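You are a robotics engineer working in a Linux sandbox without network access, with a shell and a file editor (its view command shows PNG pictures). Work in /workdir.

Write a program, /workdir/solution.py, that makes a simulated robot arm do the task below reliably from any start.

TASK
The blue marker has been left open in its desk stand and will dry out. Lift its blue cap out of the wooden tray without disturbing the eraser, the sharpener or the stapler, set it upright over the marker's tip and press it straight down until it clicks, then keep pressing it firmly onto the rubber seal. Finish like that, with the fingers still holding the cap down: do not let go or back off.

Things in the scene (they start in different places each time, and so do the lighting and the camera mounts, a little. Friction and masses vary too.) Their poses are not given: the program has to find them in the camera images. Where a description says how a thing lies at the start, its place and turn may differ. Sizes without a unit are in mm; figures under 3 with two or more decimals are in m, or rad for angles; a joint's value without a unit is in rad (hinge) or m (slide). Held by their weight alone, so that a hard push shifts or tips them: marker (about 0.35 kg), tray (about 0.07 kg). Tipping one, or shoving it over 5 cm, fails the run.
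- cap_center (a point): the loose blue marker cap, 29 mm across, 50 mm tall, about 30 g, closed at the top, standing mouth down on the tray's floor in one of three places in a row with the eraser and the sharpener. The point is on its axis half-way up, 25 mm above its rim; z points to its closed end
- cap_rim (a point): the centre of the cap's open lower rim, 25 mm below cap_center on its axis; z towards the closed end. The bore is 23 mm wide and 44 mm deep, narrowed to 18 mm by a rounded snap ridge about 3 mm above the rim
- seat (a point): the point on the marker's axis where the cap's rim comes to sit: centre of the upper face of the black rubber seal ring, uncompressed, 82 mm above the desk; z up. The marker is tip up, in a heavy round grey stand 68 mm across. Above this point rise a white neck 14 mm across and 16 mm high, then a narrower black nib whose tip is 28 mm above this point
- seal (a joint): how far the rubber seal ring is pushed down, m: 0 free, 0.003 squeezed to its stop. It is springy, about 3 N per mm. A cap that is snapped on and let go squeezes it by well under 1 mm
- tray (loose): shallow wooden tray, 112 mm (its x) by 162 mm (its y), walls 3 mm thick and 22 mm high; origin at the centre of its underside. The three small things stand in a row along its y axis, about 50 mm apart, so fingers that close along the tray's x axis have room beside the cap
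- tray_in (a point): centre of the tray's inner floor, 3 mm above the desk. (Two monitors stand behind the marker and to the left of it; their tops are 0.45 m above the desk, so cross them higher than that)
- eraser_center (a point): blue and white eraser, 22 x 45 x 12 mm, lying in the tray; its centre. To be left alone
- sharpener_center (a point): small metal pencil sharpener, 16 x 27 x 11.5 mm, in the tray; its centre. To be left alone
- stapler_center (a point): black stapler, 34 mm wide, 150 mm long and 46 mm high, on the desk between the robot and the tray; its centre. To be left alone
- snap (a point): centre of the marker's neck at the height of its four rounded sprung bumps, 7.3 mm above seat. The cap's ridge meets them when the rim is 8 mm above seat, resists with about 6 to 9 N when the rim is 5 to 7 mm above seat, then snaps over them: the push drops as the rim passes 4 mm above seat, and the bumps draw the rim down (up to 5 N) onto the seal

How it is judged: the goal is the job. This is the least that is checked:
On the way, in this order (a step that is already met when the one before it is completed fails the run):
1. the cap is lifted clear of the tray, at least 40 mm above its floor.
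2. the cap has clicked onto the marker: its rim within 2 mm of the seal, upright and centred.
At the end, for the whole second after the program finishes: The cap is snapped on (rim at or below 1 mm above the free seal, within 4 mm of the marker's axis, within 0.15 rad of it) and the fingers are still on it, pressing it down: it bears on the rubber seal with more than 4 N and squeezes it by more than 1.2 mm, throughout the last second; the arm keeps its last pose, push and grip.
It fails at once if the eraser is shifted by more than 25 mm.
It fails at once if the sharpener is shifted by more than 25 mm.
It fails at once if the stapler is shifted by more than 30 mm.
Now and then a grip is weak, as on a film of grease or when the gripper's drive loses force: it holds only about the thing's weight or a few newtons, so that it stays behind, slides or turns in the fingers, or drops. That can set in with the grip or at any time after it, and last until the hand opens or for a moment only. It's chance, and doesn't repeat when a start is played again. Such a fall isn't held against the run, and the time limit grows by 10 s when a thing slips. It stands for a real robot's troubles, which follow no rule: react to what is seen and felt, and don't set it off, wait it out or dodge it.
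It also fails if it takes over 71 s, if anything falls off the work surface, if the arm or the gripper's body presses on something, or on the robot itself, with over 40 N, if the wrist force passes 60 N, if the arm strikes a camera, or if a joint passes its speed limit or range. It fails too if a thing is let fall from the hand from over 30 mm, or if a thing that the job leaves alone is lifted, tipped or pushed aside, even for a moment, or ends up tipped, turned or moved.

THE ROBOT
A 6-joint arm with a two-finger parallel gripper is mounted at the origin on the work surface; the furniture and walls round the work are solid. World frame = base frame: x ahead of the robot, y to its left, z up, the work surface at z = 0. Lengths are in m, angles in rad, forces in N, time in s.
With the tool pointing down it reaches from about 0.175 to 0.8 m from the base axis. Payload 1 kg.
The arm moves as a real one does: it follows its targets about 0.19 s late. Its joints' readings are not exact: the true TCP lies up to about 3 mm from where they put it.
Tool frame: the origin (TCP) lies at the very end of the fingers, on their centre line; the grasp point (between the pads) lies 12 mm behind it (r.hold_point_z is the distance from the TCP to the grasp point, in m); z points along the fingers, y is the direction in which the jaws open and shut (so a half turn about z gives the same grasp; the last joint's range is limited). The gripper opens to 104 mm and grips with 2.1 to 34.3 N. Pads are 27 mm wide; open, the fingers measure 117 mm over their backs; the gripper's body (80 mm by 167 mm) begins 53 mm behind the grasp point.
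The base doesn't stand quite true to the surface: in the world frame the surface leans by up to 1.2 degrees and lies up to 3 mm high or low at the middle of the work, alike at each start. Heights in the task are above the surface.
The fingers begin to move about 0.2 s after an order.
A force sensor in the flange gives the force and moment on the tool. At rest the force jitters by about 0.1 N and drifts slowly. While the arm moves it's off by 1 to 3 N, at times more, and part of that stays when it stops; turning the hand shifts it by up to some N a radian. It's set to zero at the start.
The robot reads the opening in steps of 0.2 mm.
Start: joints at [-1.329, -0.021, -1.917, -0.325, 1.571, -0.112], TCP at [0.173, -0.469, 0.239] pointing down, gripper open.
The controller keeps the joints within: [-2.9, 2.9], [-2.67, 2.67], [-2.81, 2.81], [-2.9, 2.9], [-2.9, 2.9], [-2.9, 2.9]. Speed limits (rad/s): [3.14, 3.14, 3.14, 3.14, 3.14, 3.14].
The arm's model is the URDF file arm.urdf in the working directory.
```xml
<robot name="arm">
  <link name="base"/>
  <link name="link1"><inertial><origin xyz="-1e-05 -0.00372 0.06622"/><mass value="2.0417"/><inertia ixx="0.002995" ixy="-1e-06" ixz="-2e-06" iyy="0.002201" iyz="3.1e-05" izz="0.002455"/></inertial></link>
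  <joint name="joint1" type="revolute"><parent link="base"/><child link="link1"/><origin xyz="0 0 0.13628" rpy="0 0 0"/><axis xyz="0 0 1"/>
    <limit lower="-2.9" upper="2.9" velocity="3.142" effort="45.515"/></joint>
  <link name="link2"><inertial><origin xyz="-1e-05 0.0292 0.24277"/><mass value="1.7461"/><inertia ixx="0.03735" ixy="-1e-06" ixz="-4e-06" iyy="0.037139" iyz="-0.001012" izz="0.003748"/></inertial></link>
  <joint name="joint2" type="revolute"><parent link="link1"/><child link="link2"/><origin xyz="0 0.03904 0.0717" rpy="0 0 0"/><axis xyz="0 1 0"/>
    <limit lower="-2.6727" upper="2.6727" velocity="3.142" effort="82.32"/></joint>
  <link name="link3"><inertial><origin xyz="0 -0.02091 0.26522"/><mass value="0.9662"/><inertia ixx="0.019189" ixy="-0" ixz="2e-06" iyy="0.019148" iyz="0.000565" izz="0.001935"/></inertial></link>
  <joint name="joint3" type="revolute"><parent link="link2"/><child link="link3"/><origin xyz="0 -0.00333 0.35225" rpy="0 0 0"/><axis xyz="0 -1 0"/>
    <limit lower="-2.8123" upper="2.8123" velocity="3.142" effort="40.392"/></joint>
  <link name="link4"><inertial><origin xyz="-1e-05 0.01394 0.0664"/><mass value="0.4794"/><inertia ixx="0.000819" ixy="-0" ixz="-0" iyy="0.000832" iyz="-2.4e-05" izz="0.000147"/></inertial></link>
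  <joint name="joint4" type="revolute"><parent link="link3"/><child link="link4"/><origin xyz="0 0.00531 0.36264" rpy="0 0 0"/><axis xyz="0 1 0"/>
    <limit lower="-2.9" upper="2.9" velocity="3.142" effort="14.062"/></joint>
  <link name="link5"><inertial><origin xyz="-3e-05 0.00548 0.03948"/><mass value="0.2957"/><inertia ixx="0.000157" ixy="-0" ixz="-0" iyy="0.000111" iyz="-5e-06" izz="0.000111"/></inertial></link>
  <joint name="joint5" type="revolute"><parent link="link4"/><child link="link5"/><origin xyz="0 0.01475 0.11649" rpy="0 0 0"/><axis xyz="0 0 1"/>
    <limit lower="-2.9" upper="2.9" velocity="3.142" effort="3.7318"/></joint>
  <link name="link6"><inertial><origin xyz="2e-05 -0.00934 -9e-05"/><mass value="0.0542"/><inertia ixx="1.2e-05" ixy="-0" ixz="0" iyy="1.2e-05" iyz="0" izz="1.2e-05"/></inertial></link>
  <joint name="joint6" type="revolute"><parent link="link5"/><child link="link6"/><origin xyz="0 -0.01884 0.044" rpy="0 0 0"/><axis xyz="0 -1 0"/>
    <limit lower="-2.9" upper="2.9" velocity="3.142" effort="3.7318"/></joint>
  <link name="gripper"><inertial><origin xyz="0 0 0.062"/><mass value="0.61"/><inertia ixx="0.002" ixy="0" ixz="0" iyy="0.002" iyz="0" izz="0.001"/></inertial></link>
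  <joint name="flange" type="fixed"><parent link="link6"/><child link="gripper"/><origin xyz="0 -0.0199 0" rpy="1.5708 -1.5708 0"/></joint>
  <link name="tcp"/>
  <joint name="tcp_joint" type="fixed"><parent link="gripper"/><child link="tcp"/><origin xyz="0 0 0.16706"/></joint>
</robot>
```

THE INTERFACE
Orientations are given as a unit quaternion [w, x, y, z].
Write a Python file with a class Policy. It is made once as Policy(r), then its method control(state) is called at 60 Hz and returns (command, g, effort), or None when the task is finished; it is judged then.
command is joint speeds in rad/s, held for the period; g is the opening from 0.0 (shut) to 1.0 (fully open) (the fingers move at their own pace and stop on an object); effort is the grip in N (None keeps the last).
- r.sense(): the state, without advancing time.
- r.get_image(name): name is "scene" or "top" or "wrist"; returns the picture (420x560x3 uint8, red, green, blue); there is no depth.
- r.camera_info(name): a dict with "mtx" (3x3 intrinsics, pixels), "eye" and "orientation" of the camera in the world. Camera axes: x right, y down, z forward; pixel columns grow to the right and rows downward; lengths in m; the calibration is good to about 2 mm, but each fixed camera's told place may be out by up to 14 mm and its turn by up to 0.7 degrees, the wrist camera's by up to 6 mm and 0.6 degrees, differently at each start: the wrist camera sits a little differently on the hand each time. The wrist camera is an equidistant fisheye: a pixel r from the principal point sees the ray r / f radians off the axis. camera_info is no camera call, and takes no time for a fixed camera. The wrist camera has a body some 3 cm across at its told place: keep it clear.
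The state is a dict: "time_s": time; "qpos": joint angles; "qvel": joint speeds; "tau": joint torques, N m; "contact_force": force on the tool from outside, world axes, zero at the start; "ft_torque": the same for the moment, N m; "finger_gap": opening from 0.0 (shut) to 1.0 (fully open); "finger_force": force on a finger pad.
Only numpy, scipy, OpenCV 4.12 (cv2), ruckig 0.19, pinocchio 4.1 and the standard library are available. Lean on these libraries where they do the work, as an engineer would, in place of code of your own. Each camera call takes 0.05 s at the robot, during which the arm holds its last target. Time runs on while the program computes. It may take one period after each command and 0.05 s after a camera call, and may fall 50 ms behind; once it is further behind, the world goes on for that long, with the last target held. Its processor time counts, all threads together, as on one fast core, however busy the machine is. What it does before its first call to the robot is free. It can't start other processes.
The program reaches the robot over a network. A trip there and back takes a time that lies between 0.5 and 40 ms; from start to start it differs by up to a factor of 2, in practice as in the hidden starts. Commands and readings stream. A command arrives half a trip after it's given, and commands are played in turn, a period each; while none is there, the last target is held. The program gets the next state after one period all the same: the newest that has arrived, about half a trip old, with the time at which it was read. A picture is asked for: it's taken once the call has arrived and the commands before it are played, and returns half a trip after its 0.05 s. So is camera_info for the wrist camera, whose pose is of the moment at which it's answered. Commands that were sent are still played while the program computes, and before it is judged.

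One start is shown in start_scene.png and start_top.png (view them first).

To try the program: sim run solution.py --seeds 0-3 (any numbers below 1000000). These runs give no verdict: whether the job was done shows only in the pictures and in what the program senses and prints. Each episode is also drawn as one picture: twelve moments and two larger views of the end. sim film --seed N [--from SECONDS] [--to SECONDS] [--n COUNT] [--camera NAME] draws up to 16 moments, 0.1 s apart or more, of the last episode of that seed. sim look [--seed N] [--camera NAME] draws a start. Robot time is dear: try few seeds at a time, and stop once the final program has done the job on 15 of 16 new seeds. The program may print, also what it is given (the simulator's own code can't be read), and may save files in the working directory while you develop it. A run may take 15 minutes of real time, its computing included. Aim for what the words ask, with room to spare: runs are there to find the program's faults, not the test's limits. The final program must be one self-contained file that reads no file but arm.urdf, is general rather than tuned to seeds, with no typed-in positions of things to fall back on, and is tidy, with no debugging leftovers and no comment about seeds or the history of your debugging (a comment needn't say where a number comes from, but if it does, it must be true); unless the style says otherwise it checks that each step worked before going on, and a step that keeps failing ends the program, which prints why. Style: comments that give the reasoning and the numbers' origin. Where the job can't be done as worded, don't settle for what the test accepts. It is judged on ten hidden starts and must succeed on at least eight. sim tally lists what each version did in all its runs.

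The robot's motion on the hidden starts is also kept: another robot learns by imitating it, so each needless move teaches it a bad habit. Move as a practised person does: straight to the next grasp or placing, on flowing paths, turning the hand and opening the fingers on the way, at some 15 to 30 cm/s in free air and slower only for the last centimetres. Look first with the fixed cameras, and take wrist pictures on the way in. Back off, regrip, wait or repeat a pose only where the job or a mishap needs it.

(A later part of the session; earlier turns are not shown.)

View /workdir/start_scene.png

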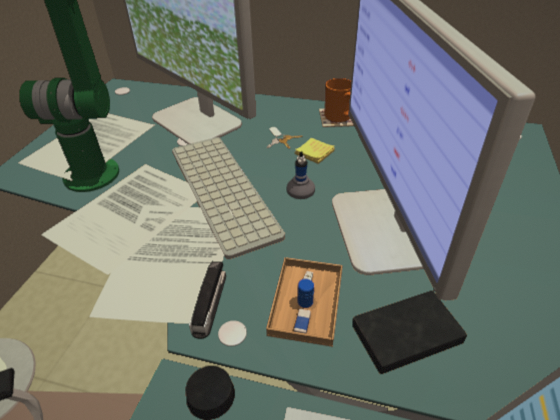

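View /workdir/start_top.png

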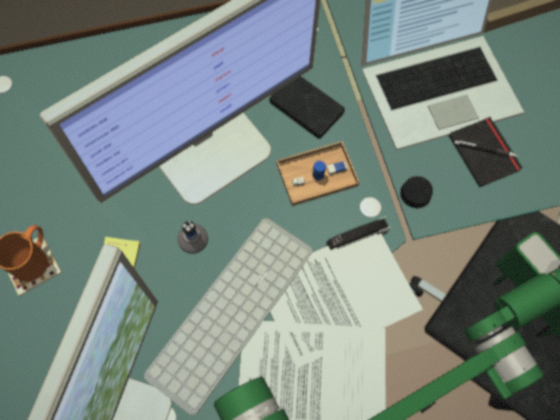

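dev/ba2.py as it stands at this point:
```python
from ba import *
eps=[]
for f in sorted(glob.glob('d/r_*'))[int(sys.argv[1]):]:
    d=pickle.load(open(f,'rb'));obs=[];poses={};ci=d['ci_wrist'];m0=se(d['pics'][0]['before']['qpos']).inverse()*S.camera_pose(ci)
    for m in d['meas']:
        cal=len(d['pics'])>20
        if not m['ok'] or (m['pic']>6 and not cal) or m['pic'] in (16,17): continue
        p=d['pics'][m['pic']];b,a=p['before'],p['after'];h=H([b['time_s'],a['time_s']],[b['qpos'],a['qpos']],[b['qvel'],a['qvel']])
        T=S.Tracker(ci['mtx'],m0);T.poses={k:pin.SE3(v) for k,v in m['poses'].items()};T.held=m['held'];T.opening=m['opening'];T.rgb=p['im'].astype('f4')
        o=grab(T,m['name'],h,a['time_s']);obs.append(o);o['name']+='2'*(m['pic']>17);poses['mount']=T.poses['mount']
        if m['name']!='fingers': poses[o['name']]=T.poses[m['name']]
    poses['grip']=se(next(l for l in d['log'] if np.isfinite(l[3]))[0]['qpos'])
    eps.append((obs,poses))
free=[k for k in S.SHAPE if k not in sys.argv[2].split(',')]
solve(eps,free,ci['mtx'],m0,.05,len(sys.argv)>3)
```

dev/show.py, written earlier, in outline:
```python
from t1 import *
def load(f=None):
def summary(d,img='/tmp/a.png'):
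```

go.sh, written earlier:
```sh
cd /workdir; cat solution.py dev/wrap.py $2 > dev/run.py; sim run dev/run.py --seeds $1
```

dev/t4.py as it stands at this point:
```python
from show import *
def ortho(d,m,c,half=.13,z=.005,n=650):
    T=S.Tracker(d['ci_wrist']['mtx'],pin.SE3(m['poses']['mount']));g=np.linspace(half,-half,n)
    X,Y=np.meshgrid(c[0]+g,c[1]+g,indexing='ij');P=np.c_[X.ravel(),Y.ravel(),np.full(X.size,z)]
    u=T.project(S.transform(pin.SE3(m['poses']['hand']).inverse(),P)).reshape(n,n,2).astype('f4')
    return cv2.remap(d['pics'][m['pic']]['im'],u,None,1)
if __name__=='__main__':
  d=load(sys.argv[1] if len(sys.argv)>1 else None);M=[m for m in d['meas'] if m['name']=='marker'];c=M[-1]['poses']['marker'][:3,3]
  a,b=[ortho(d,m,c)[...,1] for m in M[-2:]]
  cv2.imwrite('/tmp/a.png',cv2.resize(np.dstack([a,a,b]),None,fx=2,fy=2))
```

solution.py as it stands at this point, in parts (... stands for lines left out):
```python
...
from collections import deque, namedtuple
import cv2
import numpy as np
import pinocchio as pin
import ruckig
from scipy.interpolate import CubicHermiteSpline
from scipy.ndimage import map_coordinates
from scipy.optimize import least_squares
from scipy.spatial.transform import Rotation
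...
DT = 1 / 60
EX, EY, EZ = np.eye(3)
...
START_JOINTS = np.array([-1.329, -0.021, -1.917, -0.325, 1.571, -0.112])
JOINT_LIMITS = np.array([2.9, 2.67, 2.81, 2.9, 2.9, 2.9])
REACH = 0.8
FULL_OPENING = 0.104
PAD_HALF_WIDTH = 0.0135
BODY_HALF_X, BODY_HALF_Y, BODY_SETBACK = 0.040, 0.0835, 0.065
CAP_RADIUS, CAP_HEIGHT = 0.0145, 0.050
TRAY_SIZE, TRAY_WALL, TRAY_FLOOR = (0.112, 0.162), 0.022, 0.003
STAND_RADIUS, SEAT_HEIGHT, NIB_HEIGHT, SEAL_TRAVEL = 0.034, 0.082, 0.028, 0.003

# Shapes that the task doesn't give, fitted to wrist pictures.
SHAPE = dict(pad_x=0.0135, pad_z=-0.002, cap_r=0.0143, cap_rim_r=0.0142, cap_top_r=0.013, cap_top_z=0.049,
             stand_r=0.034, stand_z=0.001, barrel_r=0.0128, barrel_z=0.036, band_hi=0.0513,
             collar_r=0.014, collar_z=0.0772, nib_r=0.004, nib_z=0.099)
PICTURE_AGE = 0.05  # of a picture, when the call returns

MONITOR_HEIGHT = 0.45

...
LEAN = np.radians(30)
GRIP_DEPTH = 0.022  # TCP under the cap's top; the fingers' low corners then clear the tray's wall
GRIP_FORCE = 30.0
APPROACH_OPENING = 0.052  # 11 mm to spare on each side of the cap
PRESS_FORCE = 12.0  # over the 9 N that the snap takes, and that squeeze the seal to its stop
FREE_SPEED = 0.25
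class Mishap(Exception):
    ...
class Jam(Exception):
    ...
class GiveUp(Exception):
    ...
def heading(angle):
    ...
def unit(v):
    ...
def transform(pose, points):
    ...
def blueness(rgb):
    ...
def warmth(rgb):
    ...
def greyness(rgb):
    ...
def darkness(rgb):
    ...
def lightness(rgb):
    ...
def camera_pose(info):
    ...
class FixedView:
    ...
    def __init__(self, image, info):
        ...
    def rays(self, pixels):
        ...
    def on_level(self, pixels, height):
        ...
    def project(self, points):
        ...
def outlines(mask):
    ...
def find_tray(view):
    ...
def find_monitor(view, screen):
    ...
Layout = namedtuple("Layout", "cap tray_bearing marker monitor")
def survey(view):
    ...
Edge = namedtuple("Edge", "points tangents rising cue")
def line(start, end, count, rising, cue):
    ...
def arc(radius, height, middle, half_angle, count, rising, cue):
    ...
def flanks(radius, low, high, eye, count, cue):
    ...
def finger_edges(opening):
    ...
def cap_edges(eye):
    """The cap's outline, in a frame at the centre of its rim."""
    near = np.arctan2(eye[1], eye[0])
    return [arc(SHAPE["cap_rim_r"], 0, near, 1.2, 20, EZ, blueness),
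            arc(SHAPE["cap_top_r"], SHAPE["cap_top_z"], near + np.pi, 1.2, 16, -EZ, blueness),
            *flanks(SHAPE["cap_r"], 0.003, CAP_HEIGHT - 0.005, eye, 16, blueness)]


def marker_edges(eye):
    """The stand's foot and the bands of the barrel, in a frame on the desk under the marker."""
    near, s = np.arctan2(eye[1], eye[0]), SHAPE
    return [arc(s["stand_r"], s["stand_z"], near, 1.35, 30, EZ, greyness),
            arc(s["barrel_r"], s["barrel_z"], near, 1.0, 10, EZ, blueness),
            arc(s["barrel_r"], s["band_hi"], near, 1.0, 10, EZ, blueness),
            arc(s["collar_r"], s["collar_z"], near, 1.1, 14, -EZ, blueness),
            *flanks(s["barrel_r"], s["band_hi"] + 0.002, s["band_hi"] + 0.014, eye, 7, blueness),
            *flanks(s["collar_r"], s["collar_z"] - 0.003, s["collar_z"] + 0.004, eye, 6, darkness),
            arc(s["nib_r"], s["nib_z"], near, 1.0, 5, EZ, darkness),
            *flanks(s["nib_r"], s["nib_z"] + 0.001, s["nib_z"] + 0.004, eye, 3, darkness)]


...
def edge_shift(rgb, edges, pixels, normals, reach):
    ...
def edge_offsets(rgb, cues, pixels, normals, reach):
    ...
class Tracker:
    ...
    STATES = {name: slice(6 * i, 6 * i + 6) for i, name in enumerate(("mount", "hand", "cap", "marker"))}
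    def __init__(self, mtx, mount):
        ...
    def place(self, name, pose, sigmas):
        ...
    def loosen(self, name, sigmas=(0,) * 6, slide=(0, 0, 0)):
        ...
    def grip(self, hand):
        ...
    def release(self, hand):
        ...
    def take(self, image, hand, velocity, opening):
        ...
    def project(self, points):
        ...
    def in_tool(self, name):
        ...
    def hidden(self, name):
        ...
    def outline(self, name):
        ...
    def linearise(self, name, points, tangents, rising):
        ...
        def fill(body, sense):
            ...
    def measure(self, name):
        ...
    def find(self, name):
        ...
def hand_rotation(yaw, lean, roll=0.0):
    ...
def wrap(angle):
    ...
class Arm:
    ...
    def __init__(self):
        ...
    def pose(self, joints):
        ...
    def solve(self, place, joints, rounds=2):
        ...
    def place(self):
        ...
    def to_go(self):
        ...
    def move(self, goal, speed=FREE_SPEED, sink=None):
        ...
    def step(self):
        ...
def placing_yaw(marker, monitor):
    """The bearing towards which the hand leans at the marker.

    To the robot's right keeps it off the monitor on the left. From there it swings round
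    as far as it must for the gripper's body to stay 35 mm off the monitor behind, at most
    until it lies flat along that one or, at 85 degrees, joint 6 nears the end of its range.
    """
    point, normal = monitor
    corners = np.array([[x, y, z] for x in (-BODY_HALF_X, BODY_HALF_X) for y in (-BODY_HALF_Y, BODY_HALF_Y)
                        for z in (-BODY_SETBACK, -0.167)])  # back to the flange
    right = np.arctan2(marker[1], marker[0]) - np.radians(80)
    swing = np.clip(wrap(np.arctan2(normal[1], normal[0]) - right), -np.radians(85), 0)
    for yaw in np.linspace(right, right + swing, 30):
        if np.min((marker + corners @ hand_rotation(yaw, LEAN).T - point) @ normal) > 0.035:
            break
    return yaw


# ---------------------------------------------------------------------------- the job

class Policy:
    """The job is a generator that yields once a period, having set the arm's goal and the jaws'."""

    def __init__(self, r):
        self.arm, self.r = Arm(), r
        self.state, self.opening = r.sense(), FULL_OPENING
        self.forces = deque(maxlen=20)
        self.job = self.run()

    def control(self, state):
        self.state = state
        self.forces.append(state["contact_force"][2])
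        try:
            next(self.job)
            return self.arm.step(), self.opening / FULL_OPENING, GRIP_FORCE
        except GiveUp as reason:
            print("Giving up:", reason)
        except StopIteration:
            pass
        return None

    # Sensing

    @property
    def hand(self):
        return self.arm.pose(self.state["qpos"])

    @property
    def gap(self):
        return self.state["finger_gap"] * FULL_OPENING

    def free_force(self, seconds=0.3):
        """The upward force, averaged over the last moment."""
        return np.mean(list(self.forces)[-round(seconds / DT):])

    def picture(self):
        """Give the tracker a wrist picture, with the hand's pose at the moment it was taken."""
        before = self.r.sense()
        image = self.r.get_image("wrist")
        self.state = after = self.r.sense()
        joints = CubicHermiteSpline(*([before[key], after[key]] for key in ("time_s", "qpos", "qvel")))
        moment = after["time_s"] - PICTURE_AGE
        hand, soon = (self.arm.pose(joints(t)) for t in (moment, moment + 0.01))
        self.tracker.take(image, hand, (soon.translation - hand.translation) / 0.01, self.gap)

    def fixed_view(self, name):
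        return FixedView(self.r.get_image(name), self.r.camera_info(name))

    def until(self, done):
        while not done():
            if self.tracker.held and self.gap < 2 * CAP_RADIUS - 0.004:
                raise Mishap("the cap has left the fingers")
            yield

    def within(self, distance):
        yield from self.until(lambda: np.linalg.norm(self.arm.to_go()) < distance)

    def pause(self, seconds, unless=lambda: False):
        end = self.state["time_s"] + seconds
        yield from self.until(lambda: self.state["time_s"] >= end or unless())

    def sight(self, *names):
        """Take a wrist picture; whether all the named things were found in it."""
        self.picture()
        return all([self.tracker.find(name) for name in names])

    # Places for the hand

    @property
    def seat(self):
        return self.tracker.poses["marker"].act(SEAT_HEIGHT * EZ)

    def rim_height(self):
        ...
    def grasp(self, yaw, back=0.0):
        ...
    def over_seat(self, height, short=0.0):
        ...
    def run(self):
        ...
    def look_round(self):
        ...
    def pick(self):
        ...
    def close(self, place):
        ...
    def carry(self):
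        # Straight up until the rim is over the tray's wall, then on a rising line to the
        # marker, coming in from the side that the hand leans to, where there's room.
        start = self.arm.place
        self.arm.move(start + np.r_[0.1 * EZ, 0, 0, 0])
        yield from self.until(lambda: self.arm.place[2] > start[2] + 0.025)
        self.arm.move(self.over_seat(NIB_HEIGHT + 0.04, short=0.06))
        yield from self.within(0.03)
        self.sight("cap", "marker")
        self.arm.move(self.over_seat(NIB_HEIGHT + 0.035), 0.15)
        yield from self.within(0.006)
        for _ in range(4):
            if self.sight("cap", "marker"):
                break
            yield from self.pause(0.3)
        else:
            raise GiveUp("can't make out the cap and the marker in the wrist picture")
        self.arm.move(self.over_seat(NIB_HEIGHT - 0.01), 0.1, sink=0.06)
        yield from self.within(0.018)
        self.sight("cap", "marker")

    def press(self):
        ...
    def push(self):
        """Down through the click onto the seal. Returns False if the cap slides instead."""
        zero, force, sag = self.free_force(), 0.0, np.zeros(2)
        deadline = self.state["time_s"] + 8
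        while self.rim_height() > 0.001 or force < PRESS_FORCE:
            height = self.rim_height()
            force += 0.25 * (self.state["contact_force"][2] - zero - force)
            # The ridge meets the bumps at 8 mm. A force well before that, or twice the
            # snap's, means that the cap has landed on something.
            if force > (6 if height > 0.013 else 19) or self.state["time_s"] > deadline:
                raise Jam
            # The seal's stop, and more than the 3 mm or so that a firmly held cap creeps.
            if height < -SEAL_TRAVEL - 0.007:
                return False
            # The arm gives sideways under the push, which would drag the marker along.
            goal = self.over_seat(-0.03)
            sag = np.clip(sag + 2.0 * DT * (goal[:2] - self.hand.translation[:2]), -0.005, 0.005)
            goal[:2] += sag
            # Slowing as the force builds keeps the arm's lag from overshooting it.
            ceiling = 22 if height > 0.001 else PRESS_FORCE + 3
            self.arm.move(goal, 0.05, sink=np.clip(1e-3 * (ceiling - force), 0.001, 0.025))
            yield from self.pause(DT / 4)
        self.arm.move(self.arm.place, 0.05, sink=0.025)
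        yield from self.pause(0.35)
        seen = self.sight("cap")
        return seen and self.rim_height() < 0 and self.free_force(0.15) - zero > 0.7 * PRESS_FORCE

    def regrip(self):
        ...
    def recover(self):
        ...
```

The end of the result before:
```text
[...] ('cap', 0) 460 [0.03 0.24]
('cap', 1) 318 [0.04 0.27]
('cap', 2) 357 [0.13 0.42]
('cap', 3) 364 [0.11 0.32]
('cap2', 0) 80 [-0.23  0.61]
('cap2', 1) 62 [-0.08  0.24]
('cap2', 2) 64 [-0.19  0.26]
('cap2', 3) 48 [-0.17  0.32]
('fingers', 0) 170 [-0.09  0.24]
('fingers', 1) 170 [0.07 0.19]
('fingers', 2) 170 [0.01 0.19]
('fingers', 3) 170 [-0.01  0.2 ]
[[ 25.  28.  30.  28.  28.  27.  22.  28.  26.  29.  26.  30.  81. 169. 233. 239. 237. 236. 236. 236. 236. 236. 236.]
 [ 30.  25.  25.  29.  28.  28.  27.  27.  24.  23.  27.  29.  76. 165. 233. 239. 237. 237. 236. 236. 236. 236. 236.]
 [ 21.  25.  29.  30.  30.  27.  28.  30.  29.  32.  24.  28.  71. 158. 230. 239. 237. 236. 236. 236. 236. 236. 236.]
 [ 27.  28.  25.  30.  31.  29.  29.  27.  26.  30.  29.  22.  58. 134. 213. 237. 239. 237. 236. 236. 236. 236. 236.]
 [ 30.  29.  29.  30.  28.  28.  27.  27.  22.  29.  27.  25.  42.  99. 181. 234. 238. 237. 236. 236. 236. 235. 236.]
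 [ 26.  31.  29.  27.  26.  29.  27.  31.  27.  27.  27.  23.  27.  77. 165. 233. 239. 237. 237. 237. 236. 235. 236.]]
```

```bash
cd /workdir; python - <<'E'
s=open('solution.py').read()
s=s.replace('''*flanks(SHAPE["cap_r"], 0.003, CAP_HEIGHT - 0.005, eye, 16, blueness)]''','''*flanks(SHAPE["cap_r"], 0.003, 0.025, eye, 12, blueness),
            *flanks(SHAPE["rib_r"], 0.030, 0.038, eye, 4, blueness)]''')
s=s.replace("cap_r=0.0143,","cap_r=0.014, rib_r=0.0144,")
s=s.replace('''            *flanks(s["barrel_r"], s["band_hi"] + 0.002, s["band_hi"] + 0.014, eye, 7, blueness),\n''','')
s=s.replace("near, 1.35, 30","near, 1.5, 36")
open('solution.py','w').write(s)
E
cd dev; python ba2.py 0 stand_z,stand_r,pad_x,pad_z | grep -v "^ *\[" 
```

```text
{'cap_r': (0.01405, 0.02), 'rib_r': (0.01438, 0.03), 'cap_rim_r': (0.01374, 0.05), 'cap_top_r': (0.01278, 0.08), 'cap_top_z': (0.04873, 0.09), 'barrel_r': (0.01221, 0.08), 'barrel_z': (0.03431, 0.21), 'band_hi': (0.04946, 0.22), 'collar_r': (0.01411, 0.03), 'collar_z': (0.0769, 0.19), 'nib_r': (0.00408, 0.04), 'nib_z': (0.09835, 0.23)} age 0.05220471527114899 K [-0.  0. -0.]
0 mount [0.7875 4.3529 0.2646] [-0.0826  0.1462  0.1669]
    cap [ 598.5368 -289.5352    5.5946] [-0.0168 -0.3245] filter diff [ 0.018  -2.5658  2.3426]
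    held [20.5092 -0.1318 16.665 ] [-28.1088   0.1548] filter diff [ 1.1001 -0.2496 -2.1244]
    marker [506.261   67.989    4.2113] [ 0.1568 -0.7354] filter diff [-0.2757  0.1877 -0.3879]
1 mount [-2.3332 -2.4262  2.5717] [-0.8788  0.1825 -0.2291]
    cap [ 598.0072 -288.0366    5.3494] [ 0.1764 -0.785 ] filter diff [-0.2725 -2.1621  1.9412]
    held [19.2804 -0.0675 16.4126] [-27.689   -0.2336] filter diff [ 0.947  -0.3009 -1.7973]
    marker [519.0335  72.5765   1.6763] [ 0.4035 -0.0397] filter diff [-1.3691 -0.1249 -1.0071]
2 mount [-2.2816  0.2629 -5.2756] [-0.1461 -0.0288  0.3294]
    cap [ 592.7253 -312.8432    5.5153] [0.1629 0.2525] filter diff [-0.1006 -2.3201  2.0393]
    held [20.0901 -0.0808 18.0968] [-28.8428   0.0238] filter diff [ 1.0613 -0.2441 -2.0415]
    marker [480.75   138.0109   5.0152] [ 0.2745 -0.8481] filter diff [ 0.0804 -0.2489  1.0253]
3 mount [ 3.2356 -0.8494 -0.7056] [ 0.0713 -0.1173 -0.2932]
    cap [ 565.8409 -269.2184    5.0701] [ 0.0836 -0.2134] filter diff [-0.1925 -3.2386  2.9137]
    held [20.7549 -0.0608 14.6924] [-28.335   -0.5106] filter diff [ 1.2728 -0.2979 -2.3729]
    marker [525.3857 110.8438   7.1399] [ 0.6041 -1.442 ] filter diff [-0.0867 -0.6776  2.3687]
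4 mount [-2.1845 -1.7448  1.9672] [-0.7112  0.3006  0.0452]
    cap [ 573.0707 -245.0382    7.1455] [ 0.8985 -2.0873] filter diff [ 0.6047 -2.7088  2.844 ]
    held [19.6412 -0.0525 17.6799] [-26.8117  -0.959 ] filter diff [ 0.8452 -0.162  -2.045 ]
    marker [439.4676 139.4555   3.4611] [ 0.5633 -0.1084] filter diff [-1.7878 -0.1379 -1.8562]
5 mount [-4.9023  1.0337  3.4841] [ 0.1091  0.0058 -0.3751]
    cap [ 599.8308 -221.7253    6.3815] [ 0.2992 -0.3282] filter diff [ 0.2916 -1.5185  0.8036]
    held [19.206  -0.0811 18.7646] [-26.1106  -0.8143] filter diff [ 0.8958 -0.2809 -2.5132]
    marker [488.0202  50.5056   4.6773] [ 0.2683 -0.6158] filter diff [ 0.3358 -1.0785  1.7789]
    cap2 [490.7367  48.4858  86.6784] [-0.0541  0.2829] filter diff [ 0.1278 -1.2505  0.3882]
    marker2 [490.2872  50.3056   5.2324] [ 0.3247 -1.1001] filter diff [ 0.4597 -0.7011  1.1978]
{3: np.float64(0.14), 5: np.float64(0.11), 7: np.float64(0.15), 9: np.float64(0.18), 11: np.float64(0.18), 13: np.float64(0.21), 15: np.float64(0.24), 17: np.float64(0.17), 19: np.float64(0.14), 21: np.float64(0.13), 23: np.float64(0.12), 25: np.float64(0.11), 30: np.float64(0.0), 33: np.float64(-0.01), 35: np.float64(0.07), 38: np.float64(0.03)}
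('cap', 0) 460 [0.02 0.22]
('cap', 1) 318 [0.02 0.29]
('cap', 2) 276 [0.2  0.37]
('cap', 3) 276 [0.17 0.23]
('cap', 4) 88 [0.06 0.22]
('cap', 5) 90 [0.09 0.2 ]
('cap2', 0) 80 [-0.23  0.61]
('cap2', 1) 62 [-0.07  0.23]
('cap2', 2) 48 [-0.21  0.2 ]
('cap2', 3) 36 [-0.25  0.17]
('cap2', 4) 16 [-0.2   0.15]
('cap2', 5) 12 [-0.27  0.14]
('fingers', 0) 170 [-0.09  0.24]
('fingers', 1) 170 [0.07 0.19]
('fingers', 2) 170 [0.01 0.19]
('fingers', 3) 170 [-0.01  0.2 ]
('held', 0) 440 [0.02 0.24]
('held', 1) 223 [0.   0.19]
('held', 2) 173 [-0.15  0.2 ]
('held', 3) 104 [-0.18  0.23]
('marker', 0) 616 [-0.    0.25]
('marker', 1) 172 [-0.04  0.38]
('marker', 2) 171 [0.04 0.35]
('marker', 3) 224 [0.   0.24]
('marker', 4) 92 [0.01 0.23]
('marker', 5) 96 [-0.01  0.25]
('marker', 6) 64 [0.02 0.18]
('marker', 7) 31 [0.03 0.33]
('marker', 8) 32 [0.   0.33]
('marker2', 0) 122 [0.01 0.25]
('marker2', 1) 40 [0.   0.28]
('marker2', 2) 40 [-0.03  0.19]
('marker2', 3) 53 [0.05 0.4 ]
('marker2', 4) 24 [0.13 0.32]
('marker2', 5) 22 [0.09 0.17]
('marker2', 8) 1 [-1.27  0.  ]
```

```bash
cd /workdir/dev; cat > rep.py <<'E'
from show import *
def replay(d):
    ci=d['ci_wrist'];T=S.Tracker(ci['mtx'],se(d['pics'][0]['before']['qpos']).inverse()*S.camera_pose(ci))
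    for n,p in (('cap',d['layout'][0]),('marker',d['layout'][2])): T.place(n,pin.SE3(np.eye(3),p),[.015,.015,.005,.012,.012,.01])
    cal=len(d['pics'])>20;last=15 if cal else 6;out=[]
    for i,p in enumerate(d['pics']):
        if i>last and not cal: break
        names=list(dict.fromkeys(m['name'] for m in d['meas'] if m['pic']==i))
        if i in(16,17): continue
        if not T.held and i<18 and any(m['held'] for m in d['meas'] if m['pic']==i): T.grip(se(next(l for l in d['log'] if np.isfinite(l[3]))[0]['qpos']))
        b,a=p['before'],p['after'];h=H([b['time_s'],a['time_s']],[b['qpos'],a['qpos']],[b['qvel'],a['qvel']]);t=a['time_s']-S.PICTURE_AGE
        if i==18: T.release(se(d['pics'][17]['after']['qpos']));T.loosen('marker',[.002,.002,0,0,0,0])
        T.take(p['im'],se(h(t)),(fk(h(t+.01))[0]-fk(h(t))[0])/.01,a['finger_gap']*.104)
        for n in names: T.measure(n) if n=='fingers' else T.find(n)
        if i==last:
            out+=list((se(d['pics'][last+1]['after']['qpos']).act(T.poses['cap'].translation)-T.poses['marker'].act(np.array([0,0,.082])))*1e3)+[np.degrees(T.poses['cap'].rotation[0,2])]
    if cal: print('   seated',(T.poses['marker'].inverse().act(T.poses['cap'].translation))*1e3)
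    return out
D=[load(f) for f in sorted(glob.glob('d/r_*'))[1:]]
old=dict(S.SHAPE);mk=dict(barrel_r=.0125,barrel_z=.035,band_hi=.05,collar_r=.0141,collar_z=.0769,nib_r=.0041,nib_z=.0983)
for nm,u in (('old',dict(cap_r=.0143)),('new',dict(mk,cap_r=.01405,rib_r=.0144,cap_rim_r=.01375,cap_top_r=.0128,cap_top_z=.0487)),('mid',dict(mk,cap_r=.01415,rib_r=.01445,cap_rim_r=.014,cap_top_r=.013,cap_top_z=.0489))):
    S.SHAPE.update(old);S.SHAPE.update(u);print(nm);A=np.array([replay(d) for d in D]);print(A.round(1),A.mean(0),A.std(0))
E
python rep.py
```

```text
old
   seated [-0.2203  0.2809 81.9277]
[[  3.7   1.8  -2.5 -27.9]
 [  3.8  -0.3  -2.9 -28.3]
 [  4.   -0.3  -3.7 -28.1]
 [  5.7  -1.4  -2.1 -27.8]
 [  2.7   0.2  -2.8 -26.9]] [  3.9897   0.0194  -2.7824 -27.7916] [0.985  1.0155 0.5584 0.4834]
new
   seated [ 0.1881 -0.8463 81.9915]
[[  4.7  -0.1  -1.3 -28.4]
 [  5.   -1.8  -1.9 -28.8]
 [  4.8  -2.   -3.  -28.6]
 [  6.9  -2.7  -1.4 -28.1]
 [  3.4  -1.2  -2.2 -28. ]] [  4.951   -1.5845  -1.9852 -28.3805] [1.1097 0.8775 0.6316 0.2695]
mid
   seated [-0.0373 -0.244  81.6845]
[[  4.2   0.8  -2.1 -28. ]
 [  4.3  -1.   -2.8 -28.3]
 [  4.4  -1.1  -3.7 -28.2]
 [  6.2  -1.9  -2.1 -27.7]
 [  3.   -0.4  -2.8 -27.2]] [  4.4122  -0.7001  -2.7015 -27.8959] [1.0146 0.895  0.588  0.4055]
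```

```bash
cd /workdir; python - <<'E'
import re
s=open('solution.py').read()
s=re.sub(r"SHAPE = dict\(.*?\)\n","""SHAPE = dict(pad_x=0.0135, pad_z=-0.002, cap_r=0.01415, rib_r=0.01445, cap_rim_r=0.014, cap_top_r=0.013, cap_top_z=0.0489,
             stand_r=0.034, stand_z=0.001, barrel_r=0.0125, barrel_z=0.035, band_hi=0.050,
             collar_r=0.0141, collar_z=0.0769, nib_r=0.0041, nib_z=0.0983)
""",s,count=1,flags=re.S)
a=s.index("        self.arm.move(self.over_seat(NIB_HEIGHT + 0.04, short=0.06))");b=s.index("        self.arm.move(self.over_seat(NIB_HEIGHT - 0.01)")
s=s[:a]+'''        # It stays short by more than the fixed camera's error until the wrist camera has
        # found the marker, which may have a monitor close behind it.
        self.arm.move(self.over_seat(NIB_HEIGHT + 0.045, short=0.04))
        yield from self.within(0.02)
        yield from self.insist("cap", "marker")
        self.arm.move(self.over_seat(NIB_HEIGHT + 0.035), 0.15)
        yield from self.within(0.006)
        yield from self.insist("cap", "marker")
'''+s[b:]
s=s.replace('''    # Places for the hand
''','''    def insist(self, *names):
        for _ in range(6):
            if self.sight(*names):
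                return
            yield from self.pause(0.12)
        raise Mishap(f"the wrist camera can't make out the {' and the '.join(names)}")

    # Places for the hand
''')
s=s.replace("sag + 2.0 * DT","sag + 3.5 * DT")
open('solution.py','w').write(s)
E
cat > dev/drop0.py <<'E'
_P=Policy
class Policy(_P):
    def run(s):
        s.look_round();yield from s.pick();g=s.carry();t=s.state['time_s']+np.random.uniform(.55,1.3);print('drop',t-s.state['time_s'])
        try:
            for _ in g:
                if s.state['time_s']>t: s.opening=.033
                if s.gap>.031: break
                yield
        except Mishap: pass
        p=s.hand.translation;print(p);s.tracker.release(s.hand);s.opening=.104
        s.arm.move(np.r_[p[0]-.04,p[1],.19,-1.57,0,0]);yield from s.pause(1.8);s.picture();s.fixed_view('scene');s.fixed_view('top')
        s.arm.move(np.r_[p[0]-.04,p[1]+.03,.14,-1.57,0.3,0]);yield from s.pause(1.2);s.picture()
E
sh dev/go.sh 5-8 dev/drop0.py; cd dev; python -c "
from show import *
R=[]
for f in sorted(glob.glob('d/r_*'))[-4:]:
    d=load(f);R.append(np.hstack([p['im'] for p in d['pics'][-2:]+d['fixed'][-2:]]))
cv2.imwrite('/tmp/a.png',np.vstack(R)[...,::-1])"
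```

View /tmp/a.png

```text
seed 5: ran (8.75 s)
  peaks (forces smoothed over 0.04 s; joint_speed as a share of its limit): {'wrist_N': 1.1, 'joint_speed': 0.23}
  printed:
    drop 0.8880066325282416
    [ 0.5674679  -0.11908282  0.13756533]
    log /workdir/dev/d/r_222261028.pkl
seed 6: ran (8.87 s)
  peaks (forces smoothed over 0.04 s; joint_speed as a share of its limit): {'wrist_N': 1.09, 'joint_speed': 0.22}
  printed:
    drop 0.9179678038191135
    [ 0.56849742 -0.14424569  0.123308  ]
    log /workdir/dev/d/r_222260171.pkl
seed 7: ran (9.07 s)
  peaks (forces smoothed over 0.04 s; joint_speed as a share of its limit): {'wrist_N': 1.14, 'joint_speed': 0.24}
  printed:
    drop 1.1471589984211477
    [ 0.52330307 -0.0291651   0.14221768]
    log /workdir/dev/d/r_222264124.pkl
seed 8: ran (8.93 s)
  peaks (forces smoothed over 0.04 s; joint_speed as a share of its limit): {'wrist_N': 1.1, 'joint_speed': 0.22}
  printed:
    drop 0.9580529810196161
    [ 0.56552734 -0.10539901  0.14021242]
    log /workdir/dev/d/r_222267634.pkl
seed 5 drawn, picture: /workdir/pics/film_16_5.png
seed 6 drawn, picture: /workdir/pics/film_16_6.png
seed 7 drawn, picture: /workdir/pics/film_16_7.png
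seed 8 drawn, picture: /workdir/pics/film_16_8.png
4 run
```

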